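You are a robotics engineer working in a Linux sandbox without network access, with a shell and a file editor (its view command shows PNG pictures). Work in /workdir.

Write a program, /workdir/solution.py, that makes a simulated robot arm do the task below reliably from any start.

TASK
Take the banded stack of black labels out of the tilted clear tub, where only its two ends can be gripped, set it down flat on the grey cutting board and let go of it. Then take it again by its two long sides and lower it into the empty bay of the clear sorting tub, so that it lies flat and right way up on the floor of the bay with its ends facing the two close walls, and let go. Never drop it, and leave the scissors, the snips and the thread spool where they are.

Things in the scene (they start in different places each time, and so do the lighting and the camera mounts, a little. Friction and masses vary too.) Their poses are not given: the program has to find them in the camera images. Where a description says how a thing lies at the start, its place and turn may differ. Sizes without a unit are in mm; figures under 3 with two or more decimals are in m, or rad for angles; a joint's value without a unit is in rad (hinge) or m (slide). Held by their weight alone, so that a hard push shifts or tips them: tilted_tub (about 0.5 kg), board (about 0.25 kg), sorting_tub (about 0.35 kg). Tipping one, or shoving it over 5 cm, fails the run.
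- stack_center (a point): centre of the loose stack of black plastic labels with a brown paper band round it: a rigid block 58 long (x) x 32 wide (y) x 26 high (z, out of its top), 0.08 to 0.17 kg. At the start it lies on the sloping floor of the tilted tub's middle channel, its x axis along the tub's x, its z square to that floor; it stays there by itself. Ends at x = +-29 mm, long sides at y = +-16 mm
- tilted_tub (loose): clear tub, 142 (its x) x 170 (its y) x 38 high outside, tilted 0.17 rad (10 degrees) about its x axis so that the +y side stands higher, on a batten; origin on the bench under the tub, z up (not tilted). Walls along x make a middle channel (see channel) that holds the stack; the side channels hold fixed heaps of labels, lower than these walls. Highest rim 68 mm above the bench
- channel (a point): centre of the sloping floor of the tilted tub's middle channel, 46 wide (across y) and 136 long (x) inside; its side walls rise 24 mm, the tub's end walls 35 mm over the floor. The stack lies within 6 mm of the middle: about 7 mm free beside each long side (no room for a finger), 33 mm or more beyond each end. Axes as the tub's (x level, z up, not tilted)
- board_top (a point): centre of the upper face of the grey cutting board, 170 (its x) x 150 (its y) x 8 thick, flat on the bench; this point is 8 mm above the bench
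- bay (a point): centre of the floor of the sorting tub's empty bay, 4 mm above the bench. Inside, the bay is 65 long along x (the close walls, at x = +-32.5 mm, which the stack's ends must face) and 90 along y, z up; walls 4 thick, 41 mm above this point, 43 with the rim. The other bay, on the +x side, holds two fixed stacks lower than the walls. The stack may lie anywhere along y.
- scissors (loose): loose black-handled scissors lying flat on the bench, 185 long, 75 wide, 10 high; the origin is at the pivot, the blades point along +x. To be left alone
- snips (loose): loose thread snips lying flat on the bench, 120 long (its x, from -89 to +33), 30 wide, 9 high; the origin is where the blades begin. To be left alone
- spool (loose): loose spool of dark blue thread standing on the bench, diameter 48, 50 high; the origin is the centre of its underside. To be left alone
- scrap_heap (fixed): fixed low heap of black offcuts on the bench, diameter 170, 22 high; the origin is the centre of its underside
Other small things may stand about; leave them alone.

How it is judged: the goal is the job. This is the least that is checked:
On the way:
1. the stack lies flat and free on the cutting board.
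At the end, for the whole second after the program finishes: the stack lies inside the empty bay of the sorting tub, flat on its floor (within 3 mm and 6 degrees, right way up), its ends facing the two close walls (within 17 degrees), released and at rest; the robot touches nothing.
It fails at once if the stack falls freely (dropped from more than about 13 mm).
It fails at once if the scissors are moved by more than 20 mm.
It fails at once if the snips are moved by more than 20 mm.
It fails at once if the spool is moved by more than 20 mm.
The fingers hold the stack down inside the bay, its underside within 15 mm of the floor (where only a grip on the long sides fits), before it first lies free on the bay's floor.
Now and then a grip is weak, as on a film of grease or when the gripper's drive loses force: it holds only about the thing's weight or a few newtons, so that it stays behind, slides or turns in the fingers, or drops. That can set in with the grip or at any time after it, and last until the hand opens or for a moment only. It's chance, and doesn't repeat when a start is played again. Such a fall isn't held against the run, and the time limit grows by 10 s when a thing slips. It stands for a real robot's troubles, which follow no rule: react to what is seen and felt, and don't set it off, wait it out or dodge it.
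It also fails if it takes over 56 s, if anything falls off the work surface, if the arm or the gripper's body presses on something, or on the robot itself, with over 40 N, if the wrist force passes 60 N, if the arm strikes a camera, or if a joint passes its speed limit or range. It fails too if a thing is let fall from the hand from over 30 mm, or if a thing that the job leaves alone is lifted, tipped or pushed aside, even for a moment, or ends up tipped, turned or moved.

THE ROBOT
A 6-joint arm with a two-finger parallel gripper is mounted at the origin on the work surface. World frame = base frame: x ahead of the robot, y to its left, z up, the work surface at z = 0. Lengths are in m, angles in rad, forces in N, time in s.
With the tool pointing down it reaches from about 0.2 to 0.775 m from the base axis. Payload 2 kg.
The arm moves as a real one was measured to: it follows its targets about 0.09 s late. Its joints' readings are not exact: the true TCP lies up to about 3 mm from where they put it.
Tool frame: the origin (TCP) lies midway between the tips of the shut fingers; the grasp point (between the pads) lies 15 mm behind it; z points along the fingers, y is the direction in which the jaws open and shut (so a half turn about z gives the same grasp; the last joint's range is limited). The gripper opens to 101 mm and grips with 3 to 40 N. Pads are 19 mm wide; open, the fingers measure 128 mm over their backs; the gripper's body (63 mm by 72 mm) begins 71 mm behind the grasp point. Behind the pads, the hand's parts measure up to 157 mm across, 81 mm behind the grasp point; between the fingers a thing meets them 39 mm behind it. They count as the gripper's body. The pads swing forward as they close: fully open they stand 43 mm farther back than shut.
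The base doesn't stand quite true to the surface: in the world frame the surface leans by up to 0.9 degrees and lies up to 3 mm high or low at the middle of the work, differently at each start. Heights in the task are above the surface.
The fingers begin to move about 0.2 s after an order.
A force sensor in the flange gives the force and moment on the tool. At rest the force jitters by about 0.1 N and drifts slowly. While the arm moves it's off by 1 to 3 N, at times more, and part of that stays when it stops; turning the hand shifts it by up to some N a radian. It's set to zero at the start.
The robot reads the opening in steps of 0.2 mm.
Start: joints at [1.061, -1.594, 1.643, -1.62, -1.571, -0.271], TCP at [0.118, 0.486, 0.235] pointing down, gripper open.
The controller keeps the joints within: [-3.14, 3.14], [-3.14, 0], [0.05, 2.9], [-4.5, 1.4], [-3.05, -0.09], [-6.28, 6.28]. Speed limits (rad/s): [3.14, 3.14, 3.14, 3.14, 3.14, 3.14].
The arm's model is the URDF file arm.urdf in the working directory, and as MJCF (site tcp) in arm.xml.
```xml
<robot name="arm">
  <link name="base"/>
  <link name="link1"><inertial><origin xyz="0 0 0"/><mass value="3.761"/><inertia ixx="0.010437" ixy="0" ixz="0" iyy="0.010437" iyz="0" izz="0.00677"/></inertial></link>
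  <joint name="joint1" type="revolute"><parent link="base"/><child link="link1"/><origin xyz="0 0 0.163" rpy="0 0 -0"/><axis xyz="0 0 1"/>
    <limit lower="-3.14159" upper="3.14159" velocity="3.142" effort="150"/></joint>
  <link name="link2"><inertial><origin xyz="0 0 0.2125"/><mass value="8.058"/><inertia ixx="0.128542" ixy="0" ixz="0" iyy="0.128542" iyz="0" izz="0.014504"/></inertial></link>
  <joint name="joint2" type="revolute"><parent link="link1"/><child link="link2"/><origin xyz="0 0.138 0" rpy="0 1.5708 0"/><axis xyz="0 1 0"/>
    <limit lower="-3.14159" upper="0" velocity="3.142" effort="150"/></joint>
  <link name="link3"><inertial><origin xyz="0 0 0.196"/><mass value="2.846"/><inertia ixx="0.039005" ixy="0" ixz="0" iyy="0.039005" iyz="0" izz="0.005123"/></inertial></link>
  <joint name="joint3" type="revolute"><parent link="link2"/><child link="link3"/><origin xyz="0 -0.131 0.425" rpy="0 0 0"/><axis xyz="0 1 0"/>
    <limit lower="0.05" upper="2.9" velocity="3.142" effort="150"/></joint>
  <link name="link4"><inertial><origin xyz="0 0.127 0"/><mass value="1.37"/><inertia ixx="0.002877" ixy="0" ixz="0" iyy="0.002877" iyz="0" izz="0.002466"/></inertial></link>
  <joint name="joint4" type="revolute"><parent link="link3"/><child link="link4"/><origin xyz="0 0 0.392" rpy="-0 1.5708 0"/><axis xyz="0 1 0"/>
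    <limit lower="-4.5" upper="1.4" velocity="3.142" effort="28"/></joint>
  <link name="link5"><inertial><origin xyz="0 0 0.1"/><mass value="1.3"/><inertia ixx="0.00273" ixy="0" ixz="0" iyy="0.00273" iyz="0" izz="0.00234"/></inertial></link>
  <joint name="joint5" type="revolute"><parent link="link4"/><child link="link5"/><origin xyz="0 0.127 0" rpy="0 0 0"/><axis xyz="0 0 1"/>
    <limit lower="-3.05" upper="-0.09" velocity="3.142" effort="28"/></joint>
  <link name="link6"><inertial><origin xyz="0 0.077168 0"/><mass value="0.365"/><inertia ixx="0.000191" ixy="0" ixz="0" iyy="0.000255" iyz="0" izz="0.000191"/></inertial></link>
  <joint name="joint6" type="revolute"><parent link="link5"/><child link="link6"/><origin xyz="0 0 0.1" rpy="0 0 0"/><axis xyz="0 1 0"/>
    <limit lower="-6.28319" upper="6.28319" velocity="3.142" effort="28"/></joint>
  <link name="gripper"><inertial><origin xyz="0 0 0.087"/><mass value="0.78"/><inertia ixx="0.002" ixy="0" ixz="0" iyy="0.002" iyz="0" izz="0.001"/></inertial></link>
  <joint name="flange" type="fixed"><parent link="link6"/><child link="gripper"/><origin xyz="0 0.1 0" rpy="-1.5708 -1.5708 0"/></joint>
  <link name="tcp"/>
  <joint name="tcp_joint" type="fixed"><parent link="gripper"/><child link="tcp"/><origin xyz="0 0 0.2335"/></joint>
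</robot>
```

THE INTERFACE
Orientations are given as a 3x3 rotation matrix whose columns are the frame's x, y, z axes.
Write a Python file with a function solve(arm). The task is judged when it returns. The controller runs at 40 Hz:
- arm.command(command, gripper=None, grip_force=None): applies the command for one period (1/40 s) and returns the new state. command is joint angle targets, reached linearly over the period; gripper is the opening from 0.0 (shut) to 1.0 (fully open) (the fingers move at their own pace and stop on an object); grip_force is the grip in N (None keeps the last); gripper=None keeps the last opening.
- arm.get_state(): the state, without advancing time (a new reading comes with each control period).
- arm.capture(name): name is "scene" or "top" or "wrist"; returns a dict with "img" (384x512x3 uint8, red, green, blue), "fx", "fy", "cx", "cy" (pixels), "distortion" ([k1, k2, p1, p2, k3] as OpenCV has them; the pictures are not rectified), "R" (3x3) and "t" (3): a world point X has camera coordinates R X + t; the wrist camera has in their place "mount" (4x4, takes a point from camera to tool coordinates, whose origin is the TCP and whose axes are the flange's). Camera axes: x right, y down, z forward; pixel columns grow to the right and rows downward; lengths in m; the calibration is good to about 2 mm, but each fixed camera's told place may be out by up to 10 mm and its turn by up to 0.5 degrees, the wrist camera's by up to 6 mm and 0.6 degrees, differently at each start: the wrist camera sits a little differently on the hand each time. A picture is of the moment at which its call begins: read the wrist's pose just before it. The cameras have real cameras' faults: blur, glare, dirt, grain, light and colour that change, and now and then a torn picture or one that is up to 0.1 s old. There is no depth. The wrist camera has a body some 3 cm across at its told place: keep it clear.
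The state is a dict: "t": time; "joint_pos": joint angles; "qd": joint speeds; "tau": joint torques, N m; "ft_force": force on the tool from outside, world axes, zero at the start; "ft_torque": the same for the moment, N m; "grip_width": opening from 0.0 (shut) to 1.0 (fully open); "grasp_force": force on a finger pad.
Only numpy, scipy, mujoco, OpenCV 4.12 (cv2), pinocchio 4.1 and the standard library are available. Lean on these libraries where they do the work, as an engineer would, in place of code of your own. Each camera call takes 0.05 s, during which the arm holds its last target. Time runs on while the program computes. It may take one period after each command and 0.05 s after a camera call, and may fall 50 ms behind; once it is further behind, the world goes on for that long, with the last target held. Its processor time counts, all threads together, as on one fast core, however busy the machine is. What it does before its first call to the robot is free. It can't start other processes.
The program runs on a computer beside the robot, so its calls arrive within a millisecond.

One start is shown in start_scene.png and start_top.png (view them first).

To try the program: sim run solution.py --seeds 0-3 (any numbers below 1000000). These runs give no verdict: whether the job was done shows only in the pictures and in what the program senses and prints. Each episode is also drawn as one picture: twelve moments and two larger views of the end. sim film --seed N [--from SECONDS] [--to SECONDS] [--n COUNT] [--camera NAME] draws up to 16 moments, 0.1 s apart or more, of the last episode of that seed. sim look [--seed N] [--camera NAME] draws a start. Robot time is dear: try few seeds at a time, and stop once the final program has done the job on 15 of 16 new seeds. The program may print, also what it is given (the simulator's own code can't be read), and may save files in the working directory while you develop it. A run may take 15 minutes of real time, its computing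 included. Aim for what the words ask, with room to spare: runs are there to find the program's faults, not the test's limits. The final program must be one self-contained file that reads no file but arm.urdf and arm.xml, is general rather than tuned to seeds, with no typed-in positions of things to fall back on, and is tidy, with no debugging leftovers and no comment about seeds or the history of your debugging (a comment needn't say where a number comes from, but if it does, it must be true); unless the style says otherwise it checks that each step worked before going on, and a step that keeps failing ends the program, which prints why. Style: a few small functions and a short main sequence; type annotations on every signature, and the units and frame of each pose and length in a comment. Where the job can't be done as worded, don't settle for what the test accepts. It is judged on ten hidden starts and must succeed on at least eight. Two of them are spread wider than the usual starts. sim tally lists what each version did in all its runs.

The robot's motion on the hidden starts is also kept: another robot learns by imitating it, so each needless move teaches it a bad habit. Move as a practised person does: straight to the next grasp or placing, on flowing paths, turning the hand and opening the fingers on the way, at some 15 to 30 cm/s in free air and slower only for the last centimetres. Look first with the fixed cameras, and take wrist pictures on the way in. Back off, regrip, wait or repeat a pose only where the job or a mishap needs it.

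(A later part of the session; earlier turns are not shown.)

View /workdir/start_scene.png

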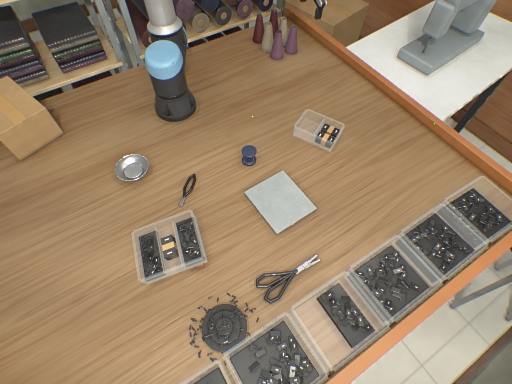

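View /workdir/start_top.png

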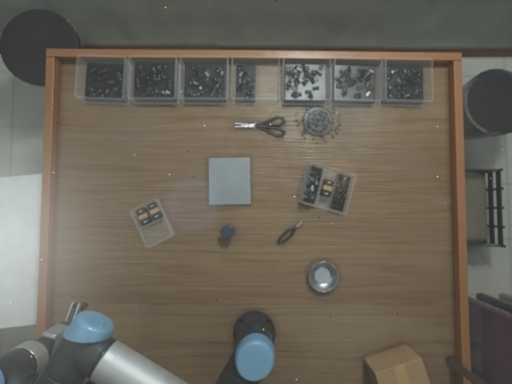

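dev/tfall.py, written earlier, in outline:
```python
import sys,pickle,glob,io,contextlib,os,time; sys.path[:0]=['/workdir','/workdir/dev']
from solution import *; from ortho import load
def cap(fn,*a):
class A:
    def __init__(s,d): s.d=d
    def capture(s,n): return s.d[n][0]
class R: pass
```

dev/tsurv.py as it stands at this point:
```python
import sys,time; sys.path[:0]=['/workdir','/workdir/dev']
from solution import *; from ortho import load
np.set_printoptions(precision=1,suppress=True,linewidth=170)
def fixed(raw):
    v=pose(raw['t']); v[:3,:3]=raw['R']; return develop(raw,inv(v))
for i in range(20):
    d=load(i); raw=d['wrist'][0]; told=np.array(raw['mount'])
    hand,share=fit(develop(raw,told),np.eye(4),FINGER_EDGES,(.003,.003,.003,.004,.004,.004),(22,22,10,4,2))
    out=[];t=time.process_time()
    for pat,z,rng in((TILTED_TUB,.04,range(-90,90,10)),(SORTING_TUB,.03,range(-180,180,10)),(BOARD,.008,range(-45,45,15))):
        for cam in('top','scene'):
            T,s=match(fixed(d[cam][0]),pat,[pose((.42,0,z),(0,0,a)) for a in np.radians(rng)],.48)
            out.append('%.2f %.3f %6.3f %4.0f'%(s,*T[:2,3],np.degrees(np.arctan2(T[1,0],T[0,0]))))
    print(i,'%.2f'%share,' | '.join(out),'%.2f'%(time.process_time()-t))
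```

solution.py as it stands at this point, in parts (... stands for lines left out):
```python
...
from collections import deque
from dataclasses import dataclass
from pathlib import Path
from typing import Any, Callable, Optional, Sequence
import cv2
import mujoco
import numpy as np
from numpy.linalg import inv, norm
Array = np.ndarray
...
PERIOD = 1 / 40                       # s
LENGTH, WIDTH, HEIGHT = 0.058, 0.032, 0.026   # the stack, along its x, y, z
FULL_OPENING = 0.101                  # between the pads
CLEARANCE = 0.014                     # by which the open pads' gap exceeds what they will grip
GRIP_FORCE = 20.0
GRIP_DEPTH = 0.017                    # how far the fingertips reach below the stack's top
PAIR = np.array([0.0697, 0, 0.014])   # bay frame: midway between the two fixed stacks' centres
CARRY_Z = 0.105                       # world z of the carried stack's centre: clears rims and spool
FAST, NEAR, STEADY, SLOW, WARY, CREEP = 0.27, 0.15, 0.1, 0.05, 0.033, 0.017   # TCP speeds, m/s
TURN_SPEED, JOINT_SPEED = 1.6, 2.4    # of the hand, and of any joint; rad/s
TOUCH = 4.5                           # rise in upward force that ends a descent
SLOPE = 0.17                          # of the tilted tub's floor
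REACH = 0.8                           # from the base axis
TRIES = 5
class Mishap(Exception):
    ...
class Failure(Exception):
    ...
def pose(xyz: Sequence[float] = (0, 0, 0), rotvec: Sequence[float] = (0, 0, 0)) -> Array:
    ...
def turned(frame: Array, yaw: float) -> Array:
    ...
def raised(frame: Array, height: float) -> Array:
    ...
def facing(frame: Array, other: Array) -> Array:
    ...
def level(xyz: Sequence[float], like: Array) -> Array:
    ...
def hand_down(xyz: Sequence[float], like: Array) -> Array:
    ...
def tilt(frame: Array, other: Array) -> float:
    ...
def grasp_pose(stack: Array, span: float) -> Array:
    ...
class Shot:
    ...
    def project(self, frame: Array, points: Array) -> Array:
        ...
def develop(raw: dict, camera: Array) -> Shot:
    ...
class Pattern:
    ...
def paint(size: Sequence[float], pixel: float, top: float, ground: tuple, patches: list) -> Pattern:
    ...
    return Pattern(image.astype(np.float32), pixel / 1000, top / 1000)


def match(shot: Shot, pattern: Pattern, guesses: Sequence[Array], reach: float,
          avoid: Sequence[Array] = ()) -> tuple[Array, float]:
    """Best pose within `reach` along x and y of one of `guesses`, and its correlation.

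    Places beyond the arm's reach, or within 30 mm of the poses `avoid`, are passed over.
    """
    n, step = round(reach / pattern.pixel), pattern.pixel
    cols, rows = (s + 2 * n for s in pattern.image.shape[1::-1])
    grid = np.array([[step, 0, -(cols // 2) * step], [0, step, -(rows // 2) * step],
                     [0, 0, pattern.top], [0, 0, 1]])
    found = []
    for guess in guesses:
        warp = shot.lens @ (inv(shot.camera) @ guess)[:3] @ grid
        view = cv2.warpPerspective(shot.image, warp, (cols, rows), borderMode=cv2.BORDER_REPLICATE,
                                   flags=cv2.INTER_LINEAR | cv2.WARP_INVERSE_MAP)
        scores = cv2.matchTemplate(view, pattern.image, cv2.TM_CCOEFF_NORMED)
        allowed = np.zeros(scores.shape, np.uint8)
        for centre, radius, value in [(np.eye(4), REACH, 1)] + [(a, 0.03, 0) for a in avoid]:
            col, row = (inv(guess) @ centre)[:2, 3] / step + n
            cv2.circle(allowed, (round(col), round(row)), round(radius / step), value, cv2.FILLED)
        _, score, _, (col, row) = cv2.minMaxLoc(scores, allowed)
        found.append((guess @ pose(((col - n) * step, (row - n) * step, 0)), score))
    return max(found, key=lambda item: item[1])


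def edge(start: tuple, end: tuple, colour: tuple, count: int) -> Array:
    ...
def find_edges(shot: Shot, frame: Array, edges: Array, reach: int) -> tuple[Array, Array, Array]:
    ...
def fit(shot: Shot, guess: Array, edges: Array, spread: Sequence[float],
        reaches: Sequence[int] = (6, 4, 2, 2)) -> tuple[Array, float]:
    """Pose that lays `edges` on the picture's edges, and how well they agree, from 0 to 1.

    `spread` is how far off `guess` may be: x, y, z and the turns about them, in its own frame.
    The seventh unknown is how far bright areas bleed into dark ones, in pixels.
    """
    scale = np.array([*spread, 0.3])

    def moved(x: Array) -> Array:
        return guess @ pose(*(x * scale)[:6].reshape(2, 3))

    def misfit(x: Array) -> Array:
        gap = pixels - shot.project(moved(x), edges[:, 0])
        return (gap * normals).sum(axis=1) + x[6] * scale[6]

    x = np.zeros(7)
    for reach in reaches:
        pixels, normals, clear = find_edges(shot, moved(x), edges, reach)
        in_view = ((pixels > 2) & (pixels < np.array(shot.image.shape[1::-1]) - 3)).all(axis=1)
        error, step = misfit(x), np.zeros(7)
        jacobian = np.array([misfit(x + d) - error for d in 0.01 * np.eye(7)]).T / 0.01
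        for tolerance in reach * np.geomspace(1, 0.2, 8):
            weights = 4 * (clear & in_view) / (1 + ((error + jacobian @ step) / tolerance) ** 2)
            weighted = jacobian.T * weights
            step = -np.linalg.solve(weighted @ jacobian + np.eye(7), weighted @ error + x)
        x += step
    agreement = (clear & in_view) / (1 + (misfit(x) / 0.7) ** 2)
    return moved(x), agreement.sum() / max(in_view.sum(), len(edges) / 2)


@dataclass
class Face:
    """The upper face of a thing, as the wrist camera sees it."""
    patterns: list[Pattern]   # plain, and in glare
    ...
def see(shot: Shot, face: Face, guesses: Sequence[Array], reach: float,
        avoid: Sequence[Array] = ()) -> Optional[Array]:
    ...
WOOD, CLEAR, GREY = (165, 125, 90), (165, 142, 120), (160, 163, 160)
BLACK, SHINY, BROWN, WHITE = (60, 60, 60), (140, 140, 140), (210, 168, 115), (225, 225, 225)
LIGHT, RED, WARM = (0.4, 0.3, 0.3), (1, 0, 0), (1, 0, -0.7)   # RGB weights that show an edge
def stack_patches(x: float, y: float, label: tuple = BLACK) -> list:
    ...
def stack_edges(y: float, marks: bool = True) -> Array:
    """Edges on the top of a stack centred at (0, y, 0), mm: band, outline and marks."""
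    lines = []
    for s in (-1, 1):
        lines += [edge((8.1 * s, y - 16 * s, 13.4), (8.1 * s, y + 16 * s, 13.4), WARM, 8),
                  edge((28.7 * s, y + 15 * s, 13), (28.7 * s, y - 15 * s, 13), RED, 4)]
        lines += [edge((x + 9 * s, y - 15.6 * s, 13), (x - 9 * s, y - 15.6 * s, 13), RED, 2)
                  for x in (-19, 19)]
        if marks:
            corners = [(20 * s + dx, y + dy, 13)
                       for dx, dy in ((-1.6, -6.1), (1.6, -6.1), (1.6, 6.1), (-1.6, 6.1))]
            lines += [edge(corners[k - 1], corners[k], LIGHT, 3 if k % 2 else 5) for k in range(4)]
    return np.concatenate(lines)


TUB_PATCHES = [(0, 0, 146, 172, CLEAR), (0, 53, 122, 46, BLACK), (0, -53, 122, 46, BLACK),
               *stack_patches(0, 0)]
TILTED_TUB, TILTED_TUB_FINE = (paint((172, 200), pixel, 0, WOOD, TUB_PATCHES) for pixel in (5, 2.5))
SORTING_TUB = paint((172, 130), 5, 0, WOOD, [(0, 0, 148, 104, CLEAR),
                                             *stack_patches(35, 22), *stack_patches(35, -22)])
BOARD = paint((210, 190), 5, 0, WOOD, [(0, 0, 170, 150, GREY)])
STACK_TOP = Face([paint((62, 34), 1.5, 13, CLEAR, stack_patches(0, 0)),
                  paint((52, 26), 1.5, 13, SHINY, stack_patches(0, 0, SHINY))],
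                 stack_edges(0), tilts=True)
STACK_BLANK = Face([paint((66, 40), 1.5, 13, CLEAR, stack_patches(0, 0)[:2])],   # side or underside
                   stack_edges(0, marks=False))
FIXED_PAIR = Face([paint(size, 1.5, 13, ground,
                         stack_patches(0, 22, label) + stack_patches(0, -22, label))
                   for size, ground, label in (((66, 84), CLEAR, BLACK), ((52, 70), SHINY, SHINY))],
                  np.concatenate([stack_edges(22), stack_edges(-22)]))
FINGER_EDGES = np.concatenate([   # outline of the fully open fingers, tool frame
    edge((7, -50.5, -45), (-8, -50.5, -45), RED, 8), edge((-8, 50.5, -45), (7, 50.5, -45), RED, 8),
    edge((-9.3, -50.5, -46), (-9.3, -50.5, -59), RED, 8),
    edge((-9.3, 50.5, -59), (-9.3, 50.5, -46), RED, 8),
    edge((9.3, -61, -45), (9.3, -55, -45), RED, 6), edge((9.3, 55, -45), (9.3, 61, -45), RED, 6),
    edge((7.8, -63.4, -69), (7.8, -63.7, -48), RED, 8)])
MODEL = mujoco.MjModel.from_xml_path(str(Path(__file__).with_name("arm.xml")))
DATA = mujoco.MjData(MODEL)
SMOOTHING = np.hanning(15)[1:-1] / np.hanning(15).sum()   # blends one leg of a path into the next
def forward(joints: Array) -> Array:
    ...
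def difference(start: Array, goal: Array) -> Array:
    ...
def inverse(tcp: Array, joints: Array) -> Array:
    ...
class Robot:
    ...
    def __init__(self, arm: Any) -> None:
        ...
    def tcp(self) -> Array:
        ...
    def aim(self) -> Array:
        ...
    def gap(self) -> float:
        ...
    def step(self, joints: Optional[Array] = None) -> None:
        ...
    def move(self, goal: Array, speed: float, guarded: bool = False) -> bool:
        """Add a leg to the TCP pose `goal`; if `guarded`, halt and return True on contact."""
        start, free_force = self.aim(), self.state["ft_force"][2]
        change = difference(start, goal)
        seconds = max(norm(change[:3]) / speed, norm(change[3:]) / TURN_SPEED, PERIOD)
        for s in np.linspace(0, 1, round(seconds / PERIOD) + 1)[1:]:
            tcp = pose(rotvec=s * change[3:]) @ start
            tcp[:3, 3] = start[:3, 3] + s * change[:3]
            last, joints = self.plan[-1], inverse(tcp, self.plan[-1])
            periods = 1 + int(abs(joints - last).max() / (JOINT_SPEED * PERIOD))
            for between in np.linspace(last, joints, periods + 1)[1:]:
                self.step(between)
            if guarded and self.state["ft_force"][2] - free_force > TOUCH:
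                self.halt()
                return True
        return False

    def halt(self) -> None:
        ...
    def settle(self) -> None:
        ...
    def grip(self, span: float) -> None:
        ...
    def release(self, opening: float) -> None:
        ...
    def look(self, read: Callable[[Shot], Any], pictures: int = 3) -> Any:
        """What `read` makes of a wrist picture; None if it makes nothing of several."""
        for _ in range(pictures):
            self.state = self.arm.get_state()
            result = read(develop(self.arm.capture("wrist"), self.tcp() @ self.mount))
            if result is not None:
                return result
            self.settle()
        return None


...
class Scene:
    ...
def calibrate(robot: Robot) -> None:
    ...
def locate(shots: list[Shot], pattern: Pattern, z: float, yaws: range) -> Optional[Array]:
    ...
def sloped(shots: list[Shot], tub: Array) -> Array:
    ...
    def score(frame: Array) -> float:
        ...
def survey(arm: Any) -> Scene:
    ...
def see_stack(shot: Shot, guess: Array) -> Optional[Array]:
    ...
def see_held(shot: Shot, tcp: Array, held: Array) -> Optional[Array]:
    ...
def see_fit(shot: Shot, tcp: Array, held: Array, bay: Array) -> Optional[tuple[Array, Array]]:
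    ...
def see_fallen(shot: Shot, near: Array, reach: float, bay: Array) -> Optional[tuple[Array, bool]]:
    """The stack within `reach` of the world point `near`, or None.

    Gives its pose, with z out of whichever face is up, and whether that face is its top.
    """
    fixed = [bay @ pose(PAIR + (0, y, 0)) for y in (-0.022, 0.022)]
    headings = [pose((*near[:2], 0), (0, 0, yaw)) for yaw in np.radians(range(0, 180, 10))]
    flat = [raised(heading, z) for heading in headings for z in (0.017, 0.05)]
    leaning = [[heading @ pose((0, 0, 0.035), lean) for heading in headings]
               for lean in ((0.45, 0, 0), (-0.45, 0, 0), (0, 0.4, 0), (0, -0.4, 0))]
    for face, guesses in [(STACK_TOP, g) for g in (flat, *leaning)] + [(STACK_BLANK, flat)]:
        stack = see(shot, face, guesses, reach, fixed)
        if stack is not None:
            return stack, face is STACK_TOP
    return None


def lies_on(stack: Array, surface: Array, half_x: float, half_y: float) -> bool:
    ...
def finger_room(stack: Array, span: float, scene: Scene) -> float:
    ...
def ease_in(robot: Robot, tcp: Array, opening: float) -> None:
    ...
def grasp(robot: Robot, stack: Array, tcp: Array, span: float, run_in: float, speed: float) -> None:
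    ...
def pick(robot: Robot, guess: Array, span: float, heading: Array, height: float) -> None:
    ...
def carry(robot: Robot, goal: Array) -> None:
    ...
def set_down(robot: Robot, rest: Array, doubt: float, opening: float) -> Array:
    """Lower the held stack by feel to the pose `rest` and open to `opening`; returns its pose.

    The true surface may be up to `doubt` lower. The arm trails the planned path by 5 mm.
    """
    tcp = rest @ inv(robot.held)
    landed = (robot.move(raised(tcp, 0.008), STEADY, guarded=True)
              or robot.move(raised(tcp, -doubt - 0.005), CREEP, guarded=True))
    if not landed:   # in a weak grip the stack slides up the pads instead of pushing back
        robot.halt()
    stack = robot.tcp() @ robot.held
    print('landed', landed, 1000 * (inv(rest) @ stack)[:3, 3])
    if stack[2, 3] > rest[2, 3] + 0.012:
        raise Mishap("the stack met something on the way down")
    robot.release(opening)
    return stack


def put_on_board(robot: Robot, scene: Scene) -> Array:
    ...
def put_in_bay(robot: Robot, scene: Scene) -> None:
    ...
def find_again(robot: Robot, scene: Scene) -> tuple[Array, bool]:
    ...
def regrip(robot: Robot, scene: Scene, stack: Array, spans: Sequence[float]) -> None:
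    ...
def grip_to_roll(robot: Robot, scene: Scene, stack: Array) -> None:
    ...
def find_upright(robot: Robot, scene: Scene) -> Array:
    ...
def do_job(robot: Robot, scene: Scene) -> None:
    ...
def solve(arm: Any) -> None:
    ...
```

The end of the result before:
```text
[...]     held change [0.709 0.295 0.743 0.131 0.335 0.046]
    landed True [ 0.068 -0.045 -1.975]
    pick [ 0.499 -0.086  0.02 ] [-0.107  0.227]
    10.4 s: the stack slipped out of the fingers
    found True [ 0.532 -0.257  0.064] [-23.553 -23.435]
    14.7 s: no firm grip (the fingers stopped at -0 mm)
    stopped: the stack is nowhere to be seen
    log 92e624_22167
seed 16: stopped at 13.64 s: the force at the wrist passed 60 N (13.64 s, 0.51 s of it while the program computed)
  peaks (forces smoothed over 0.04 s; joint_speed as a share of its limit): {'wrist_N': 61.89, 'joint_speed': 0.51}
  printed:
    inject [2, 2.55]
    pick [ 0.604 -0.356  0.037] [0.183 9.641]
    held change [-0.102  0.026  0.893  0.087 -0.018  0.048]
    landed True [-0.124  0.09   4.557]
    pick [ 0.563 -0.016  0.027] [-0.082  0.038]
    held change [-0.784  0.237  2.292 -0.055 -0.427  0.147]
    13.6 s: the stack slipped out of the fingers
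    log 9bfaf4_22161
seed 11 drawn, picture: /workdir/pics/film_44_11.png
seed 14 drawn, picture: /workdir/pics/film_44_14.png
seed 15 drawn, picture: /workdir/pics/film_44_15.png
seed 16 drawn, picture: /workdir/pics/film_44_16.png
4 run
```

```bash
cd /workdir; python dev/plot.py 5972f5 92e624 9bfaf4
```

View /workdir/pics/p.png

View /workdir/pics/film_44_16.png

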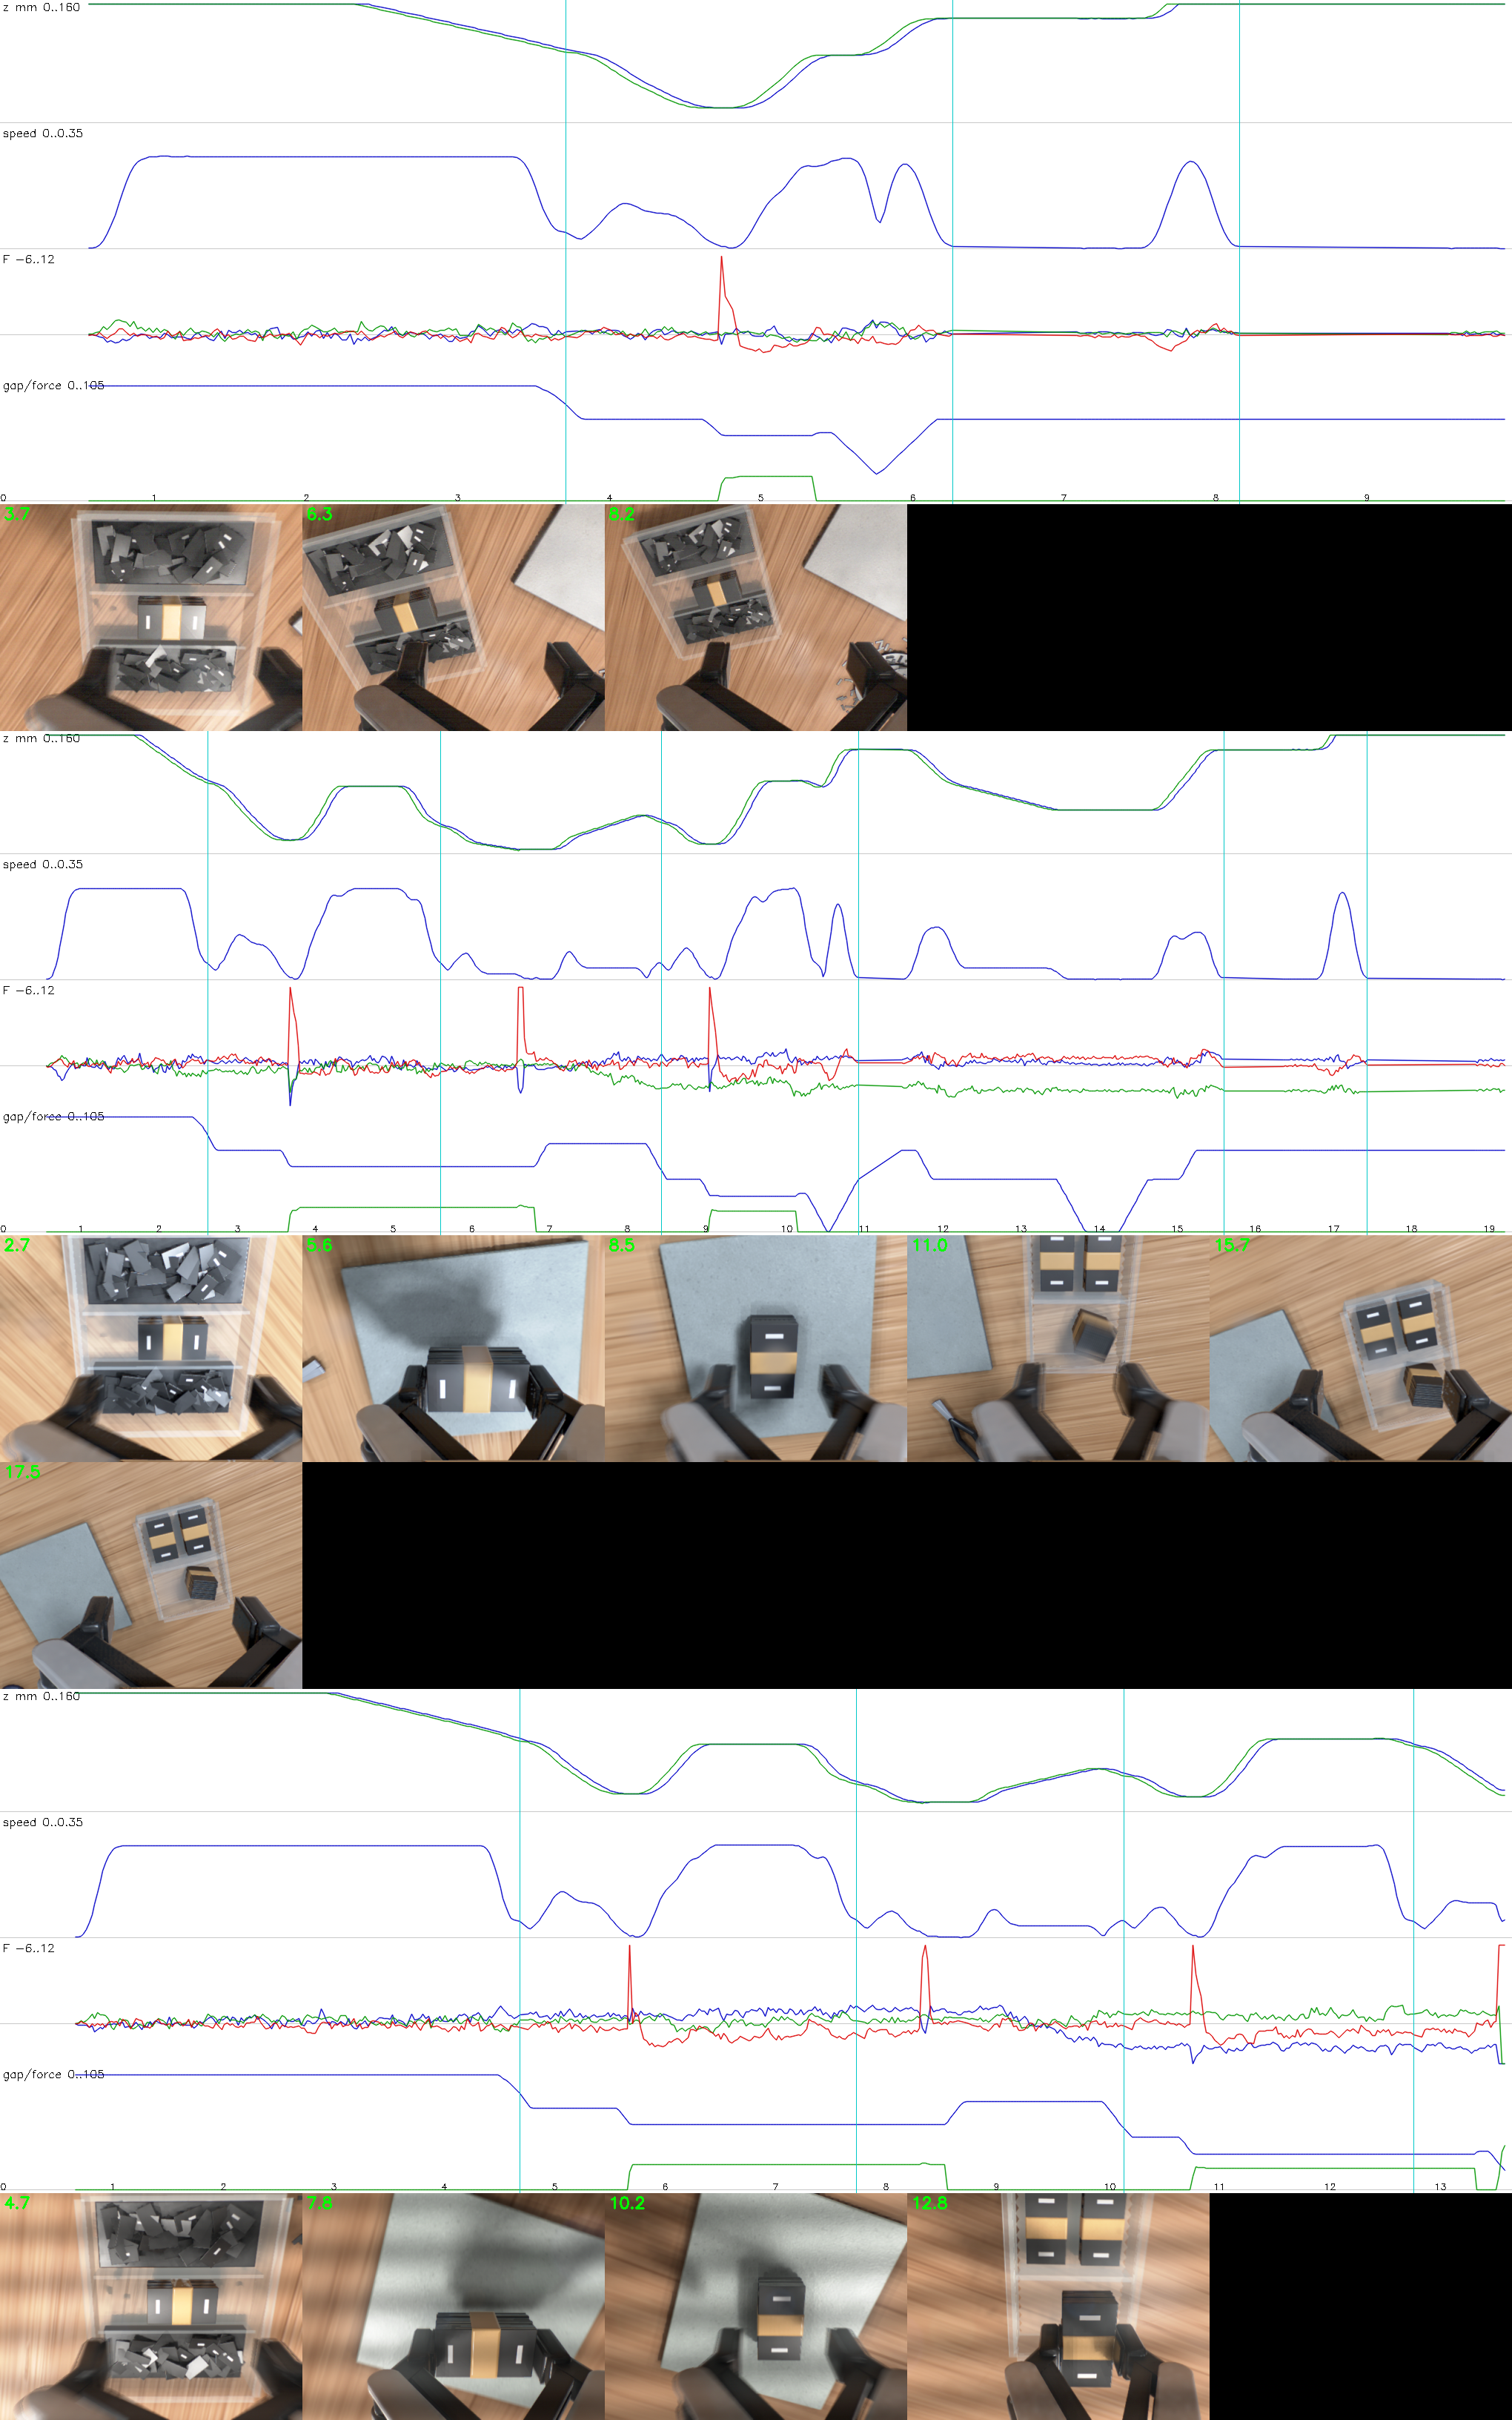

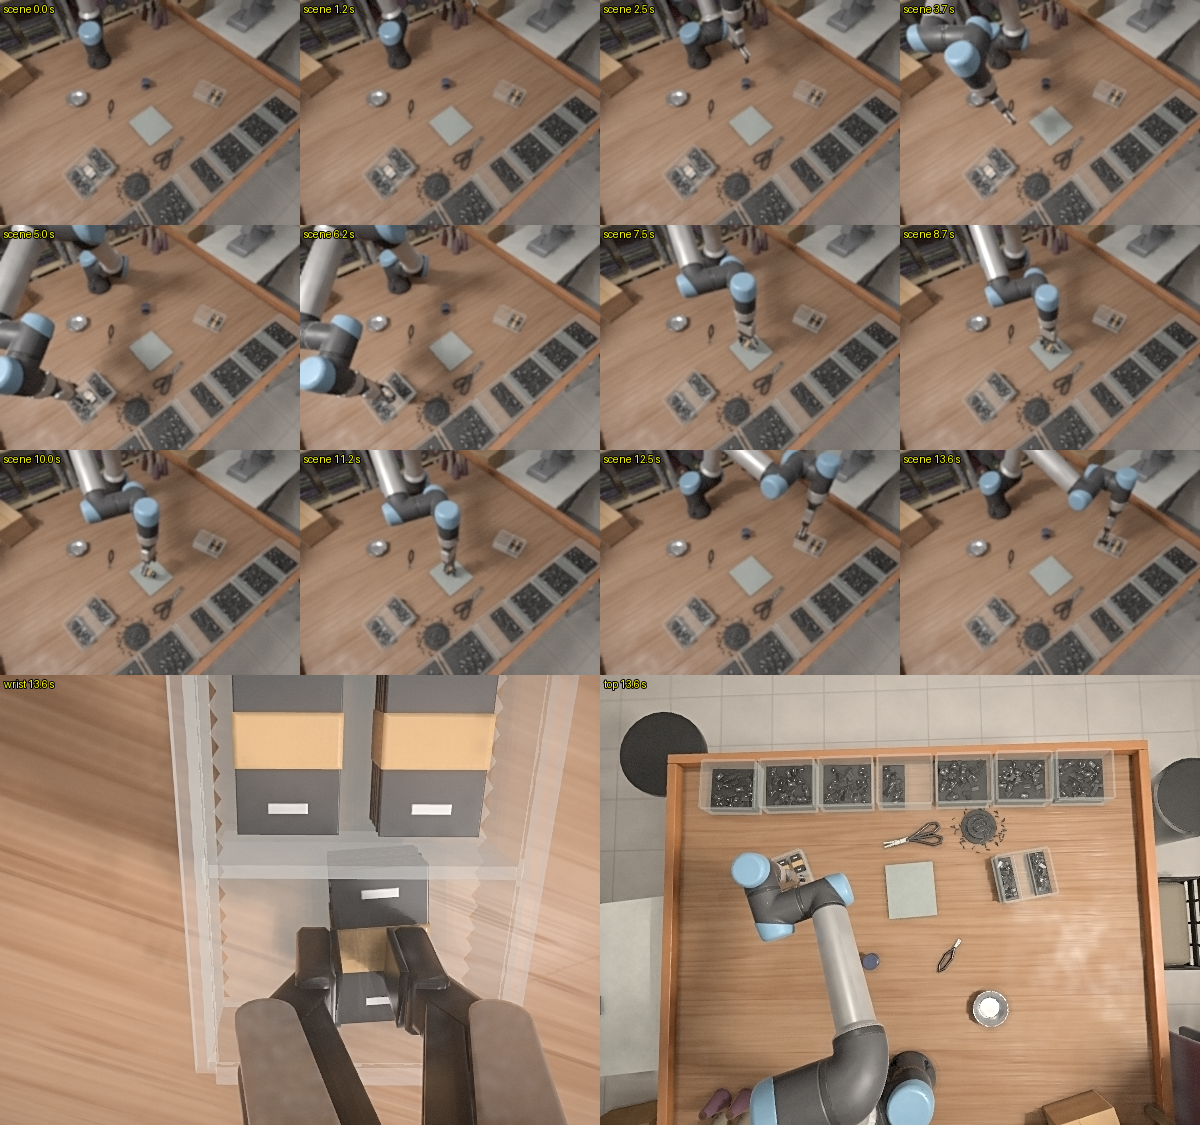

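```bash
cd /workdir; python - <<'E'
s=open('solution.py').read()
def rep(a,b):
    global s
    assert s.count(a)==1,a
    s=s.replace(a,b)
def between(a,b,new):
    global s
    i=s.index(a); j=s.index(b,i) if b else len(s); s=s[:i]+new+s[j:]
between("        allowed = np.zeros","        _, score, _,",'''        allowed = np.zeros(scores.shape, np.uint8)
        base = inv(guess)[:2, 3] / step + n
        cv2.circle(allowed, base.round().astype(int).tolist(), round(REACH / step), 1, cv2.FILLED)
        for point in avoid:
            spot = inv(warp) @ [*shot.project(np.eye(4), point[None])[0], 1]
            spot = spot[:2] / spot[2] - (cols // 2 - n, rows // 2 - n)
            cv2.circle(allowed, spot.round().astype(int).tolist(), round(0.03 / step), 0, cv2.FILLED)
''')
rep("or within 30 mm of the poses `avoid`, are passed over.","or seen within 30 mm of the world points `avoid`, don't count.")
rep("fixed = [bay @ pose(PAIR + (0, y, 0)) for y in (-0.022, 0.022)]","fixed = [(bay @ pose(PAIR + (0, y, HEIGHT / 2)))[:3, 3] for y in (-0.022, 0.022)]")
rep('''STACK_BLANK = Face([paint((66, 40), 1.5, 13, CLEAR, stack_patches(0, 0)[:2])],   # side or underside
                   stack_edges(0, marks=False))''','''STACK_BLANK = Face([paint(size, 1.5, 13, CLEAR, stack_patches(0, 0)[:2])   # a side or the underside
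                    for size in ((66, 40), (62, 28))], stack_edges(0, marks=False))''')
rep("   # plain, and in glare","   # tried in turn")
rep('''        """Add a leg to the TCP pose `goal`; if `guarded`, halt and return True on contact."""''','''        """Add a leg to the TCP pose `goal`.

        If `guarded`, halt and return True on meeting something or on losing touch with the stack.
        """''')
rep('''            if guarded and self.state["ft_force"][2] - free_force > TOUCH:''','''            lost = self.span and self.state["grasp_force"] < 0.2
            if guarded and (lost or self.state["ft_force"][2] - free_force > TOUCH):''')
rep('''        for _ in range(pictures):
''','''        for picture in range(pictures):
            if picture:
                self.settle()
''')
rep('''                return result
            self.settle()
''','''                return result
''')
rep('raise Mishap("the stack met something on the way down")','raise Mishap("the stack was knocked or lost on the way down")')
open('solution.py','w').write(s)
E
cat > dev/tf2.py <<'E'
import sys; sys.path[:0]=['/workdir/dev']
from tfall import *
for n,ks in (('5972f5_22155',(1,2)),('92e624_22167',(3,4,5)),('c71a45_21816',(1,3)),('c71a45_22189',(1,3,5,7)),('adb1a8_21817',(1,))):
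    sc,W=shots(f'data/r_{n}.pkl'); print(n,sc.tub[:3,3])
    for k in ks:
        t,s=W[k]; r,txt=cap(see_fallen,s,t[:3,3],.08 if t[2,3]<.2 else .13,sc.bay); print('  ',txt[-60:],r and (r[1],r[0][:3,3],r[0][2,:2]))
E
python dev/tf2.py
```

```text
5972f5_22155 [ 0.449 -0.167  0.032]
   1.4 ; 0.38 0.25 18.9 ; 0.66 0.36 0.0 ; 0.91 0.67 0.1 ; 923ms (False, array([ 0.459, -0.178,  0.023]), array([-0.001,  0.   ]))
   .5 ; 0.42 0.33 20.1 ; 0.68 0.57 0.0 ; 0.92 0.71 0.0 ; 1552ms (False, array([ 0.459, -0.176,  0.028]), array([-0.,  0.]))
92e624_22167 [0.471 0.226 0.032]
   1 0.1 ; 0.42 0.36 0.0 ; 0.54 0.3 0.0 ; 0.61 0.35 0.1 ; 939ms None
    0.0 ; 0.37 0.24 0.0 ; 0.52 0.41 0.0 ; 0.59 0.34 0.1 ; 956ms None
    0.0 ; 0.36 0.15 0.0 ; 0.57 0.44 0.1 ; 0.7 0.06 0.0 ; 1590ms None
c71a45_21816 [0.37  0.334 0.032]
   19.0 ; 0.49 0.36 0.1 ; 0.58 0.36 0.0 ; 0.82 0.73 0.1 ; 947ms (False, array([0.358, 0.19 , 0.016]), array([-0.   ,  0.002]))
   .3 ; 0.66 0.45 16.4 ; 0.51 0.35 0.2 ; 0.63 0.73 0.0 ; 1421ms (False, array([0.358, 0.185, 0.012]), array([-0.001,  0.   ]))
c71a45_22189 [0.37  0.334 0.032]
   0.0 ; 0.62 0.42 18.1 ; 0.51 0.36 0.1 ; 0.67 0.92 0.1 ; 845ms (False, array([0.377, 0.197, 0.009]), array([-0.001,  0.   ]))
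   4 0.0 ; 0.63 0.34 0.3 ; 0.5 0.38 0.1 ; 0.71 0.83 0.1 ; 857ms (False, array([ 0.421, -0.059,  0.019]), array([-0.002,  0.   ]))
   0.3 ; 0.65 0.34 0.1 ; 0.48 0.42 21.7 ; 0.78 0.76 0.1 ; 797ms (False, array([ 0.421, -0.057,  0.024]), array([-0.001, -0.   ]))
   0.91 0.9 0.1 ; 113ms (True, array([ 0.422, -0.056,  0.02 ]), array([-0.001, -0.002]))
adb1a8_21817 [ 0.429 -0.342  0.032]
   0.52 0.09 0.0 ; 0.56 0.78 12.1 ; 229ms (True, array([ 0.515, -0.109,  0.022]), array([ 0.063, -0.2  ]))
```

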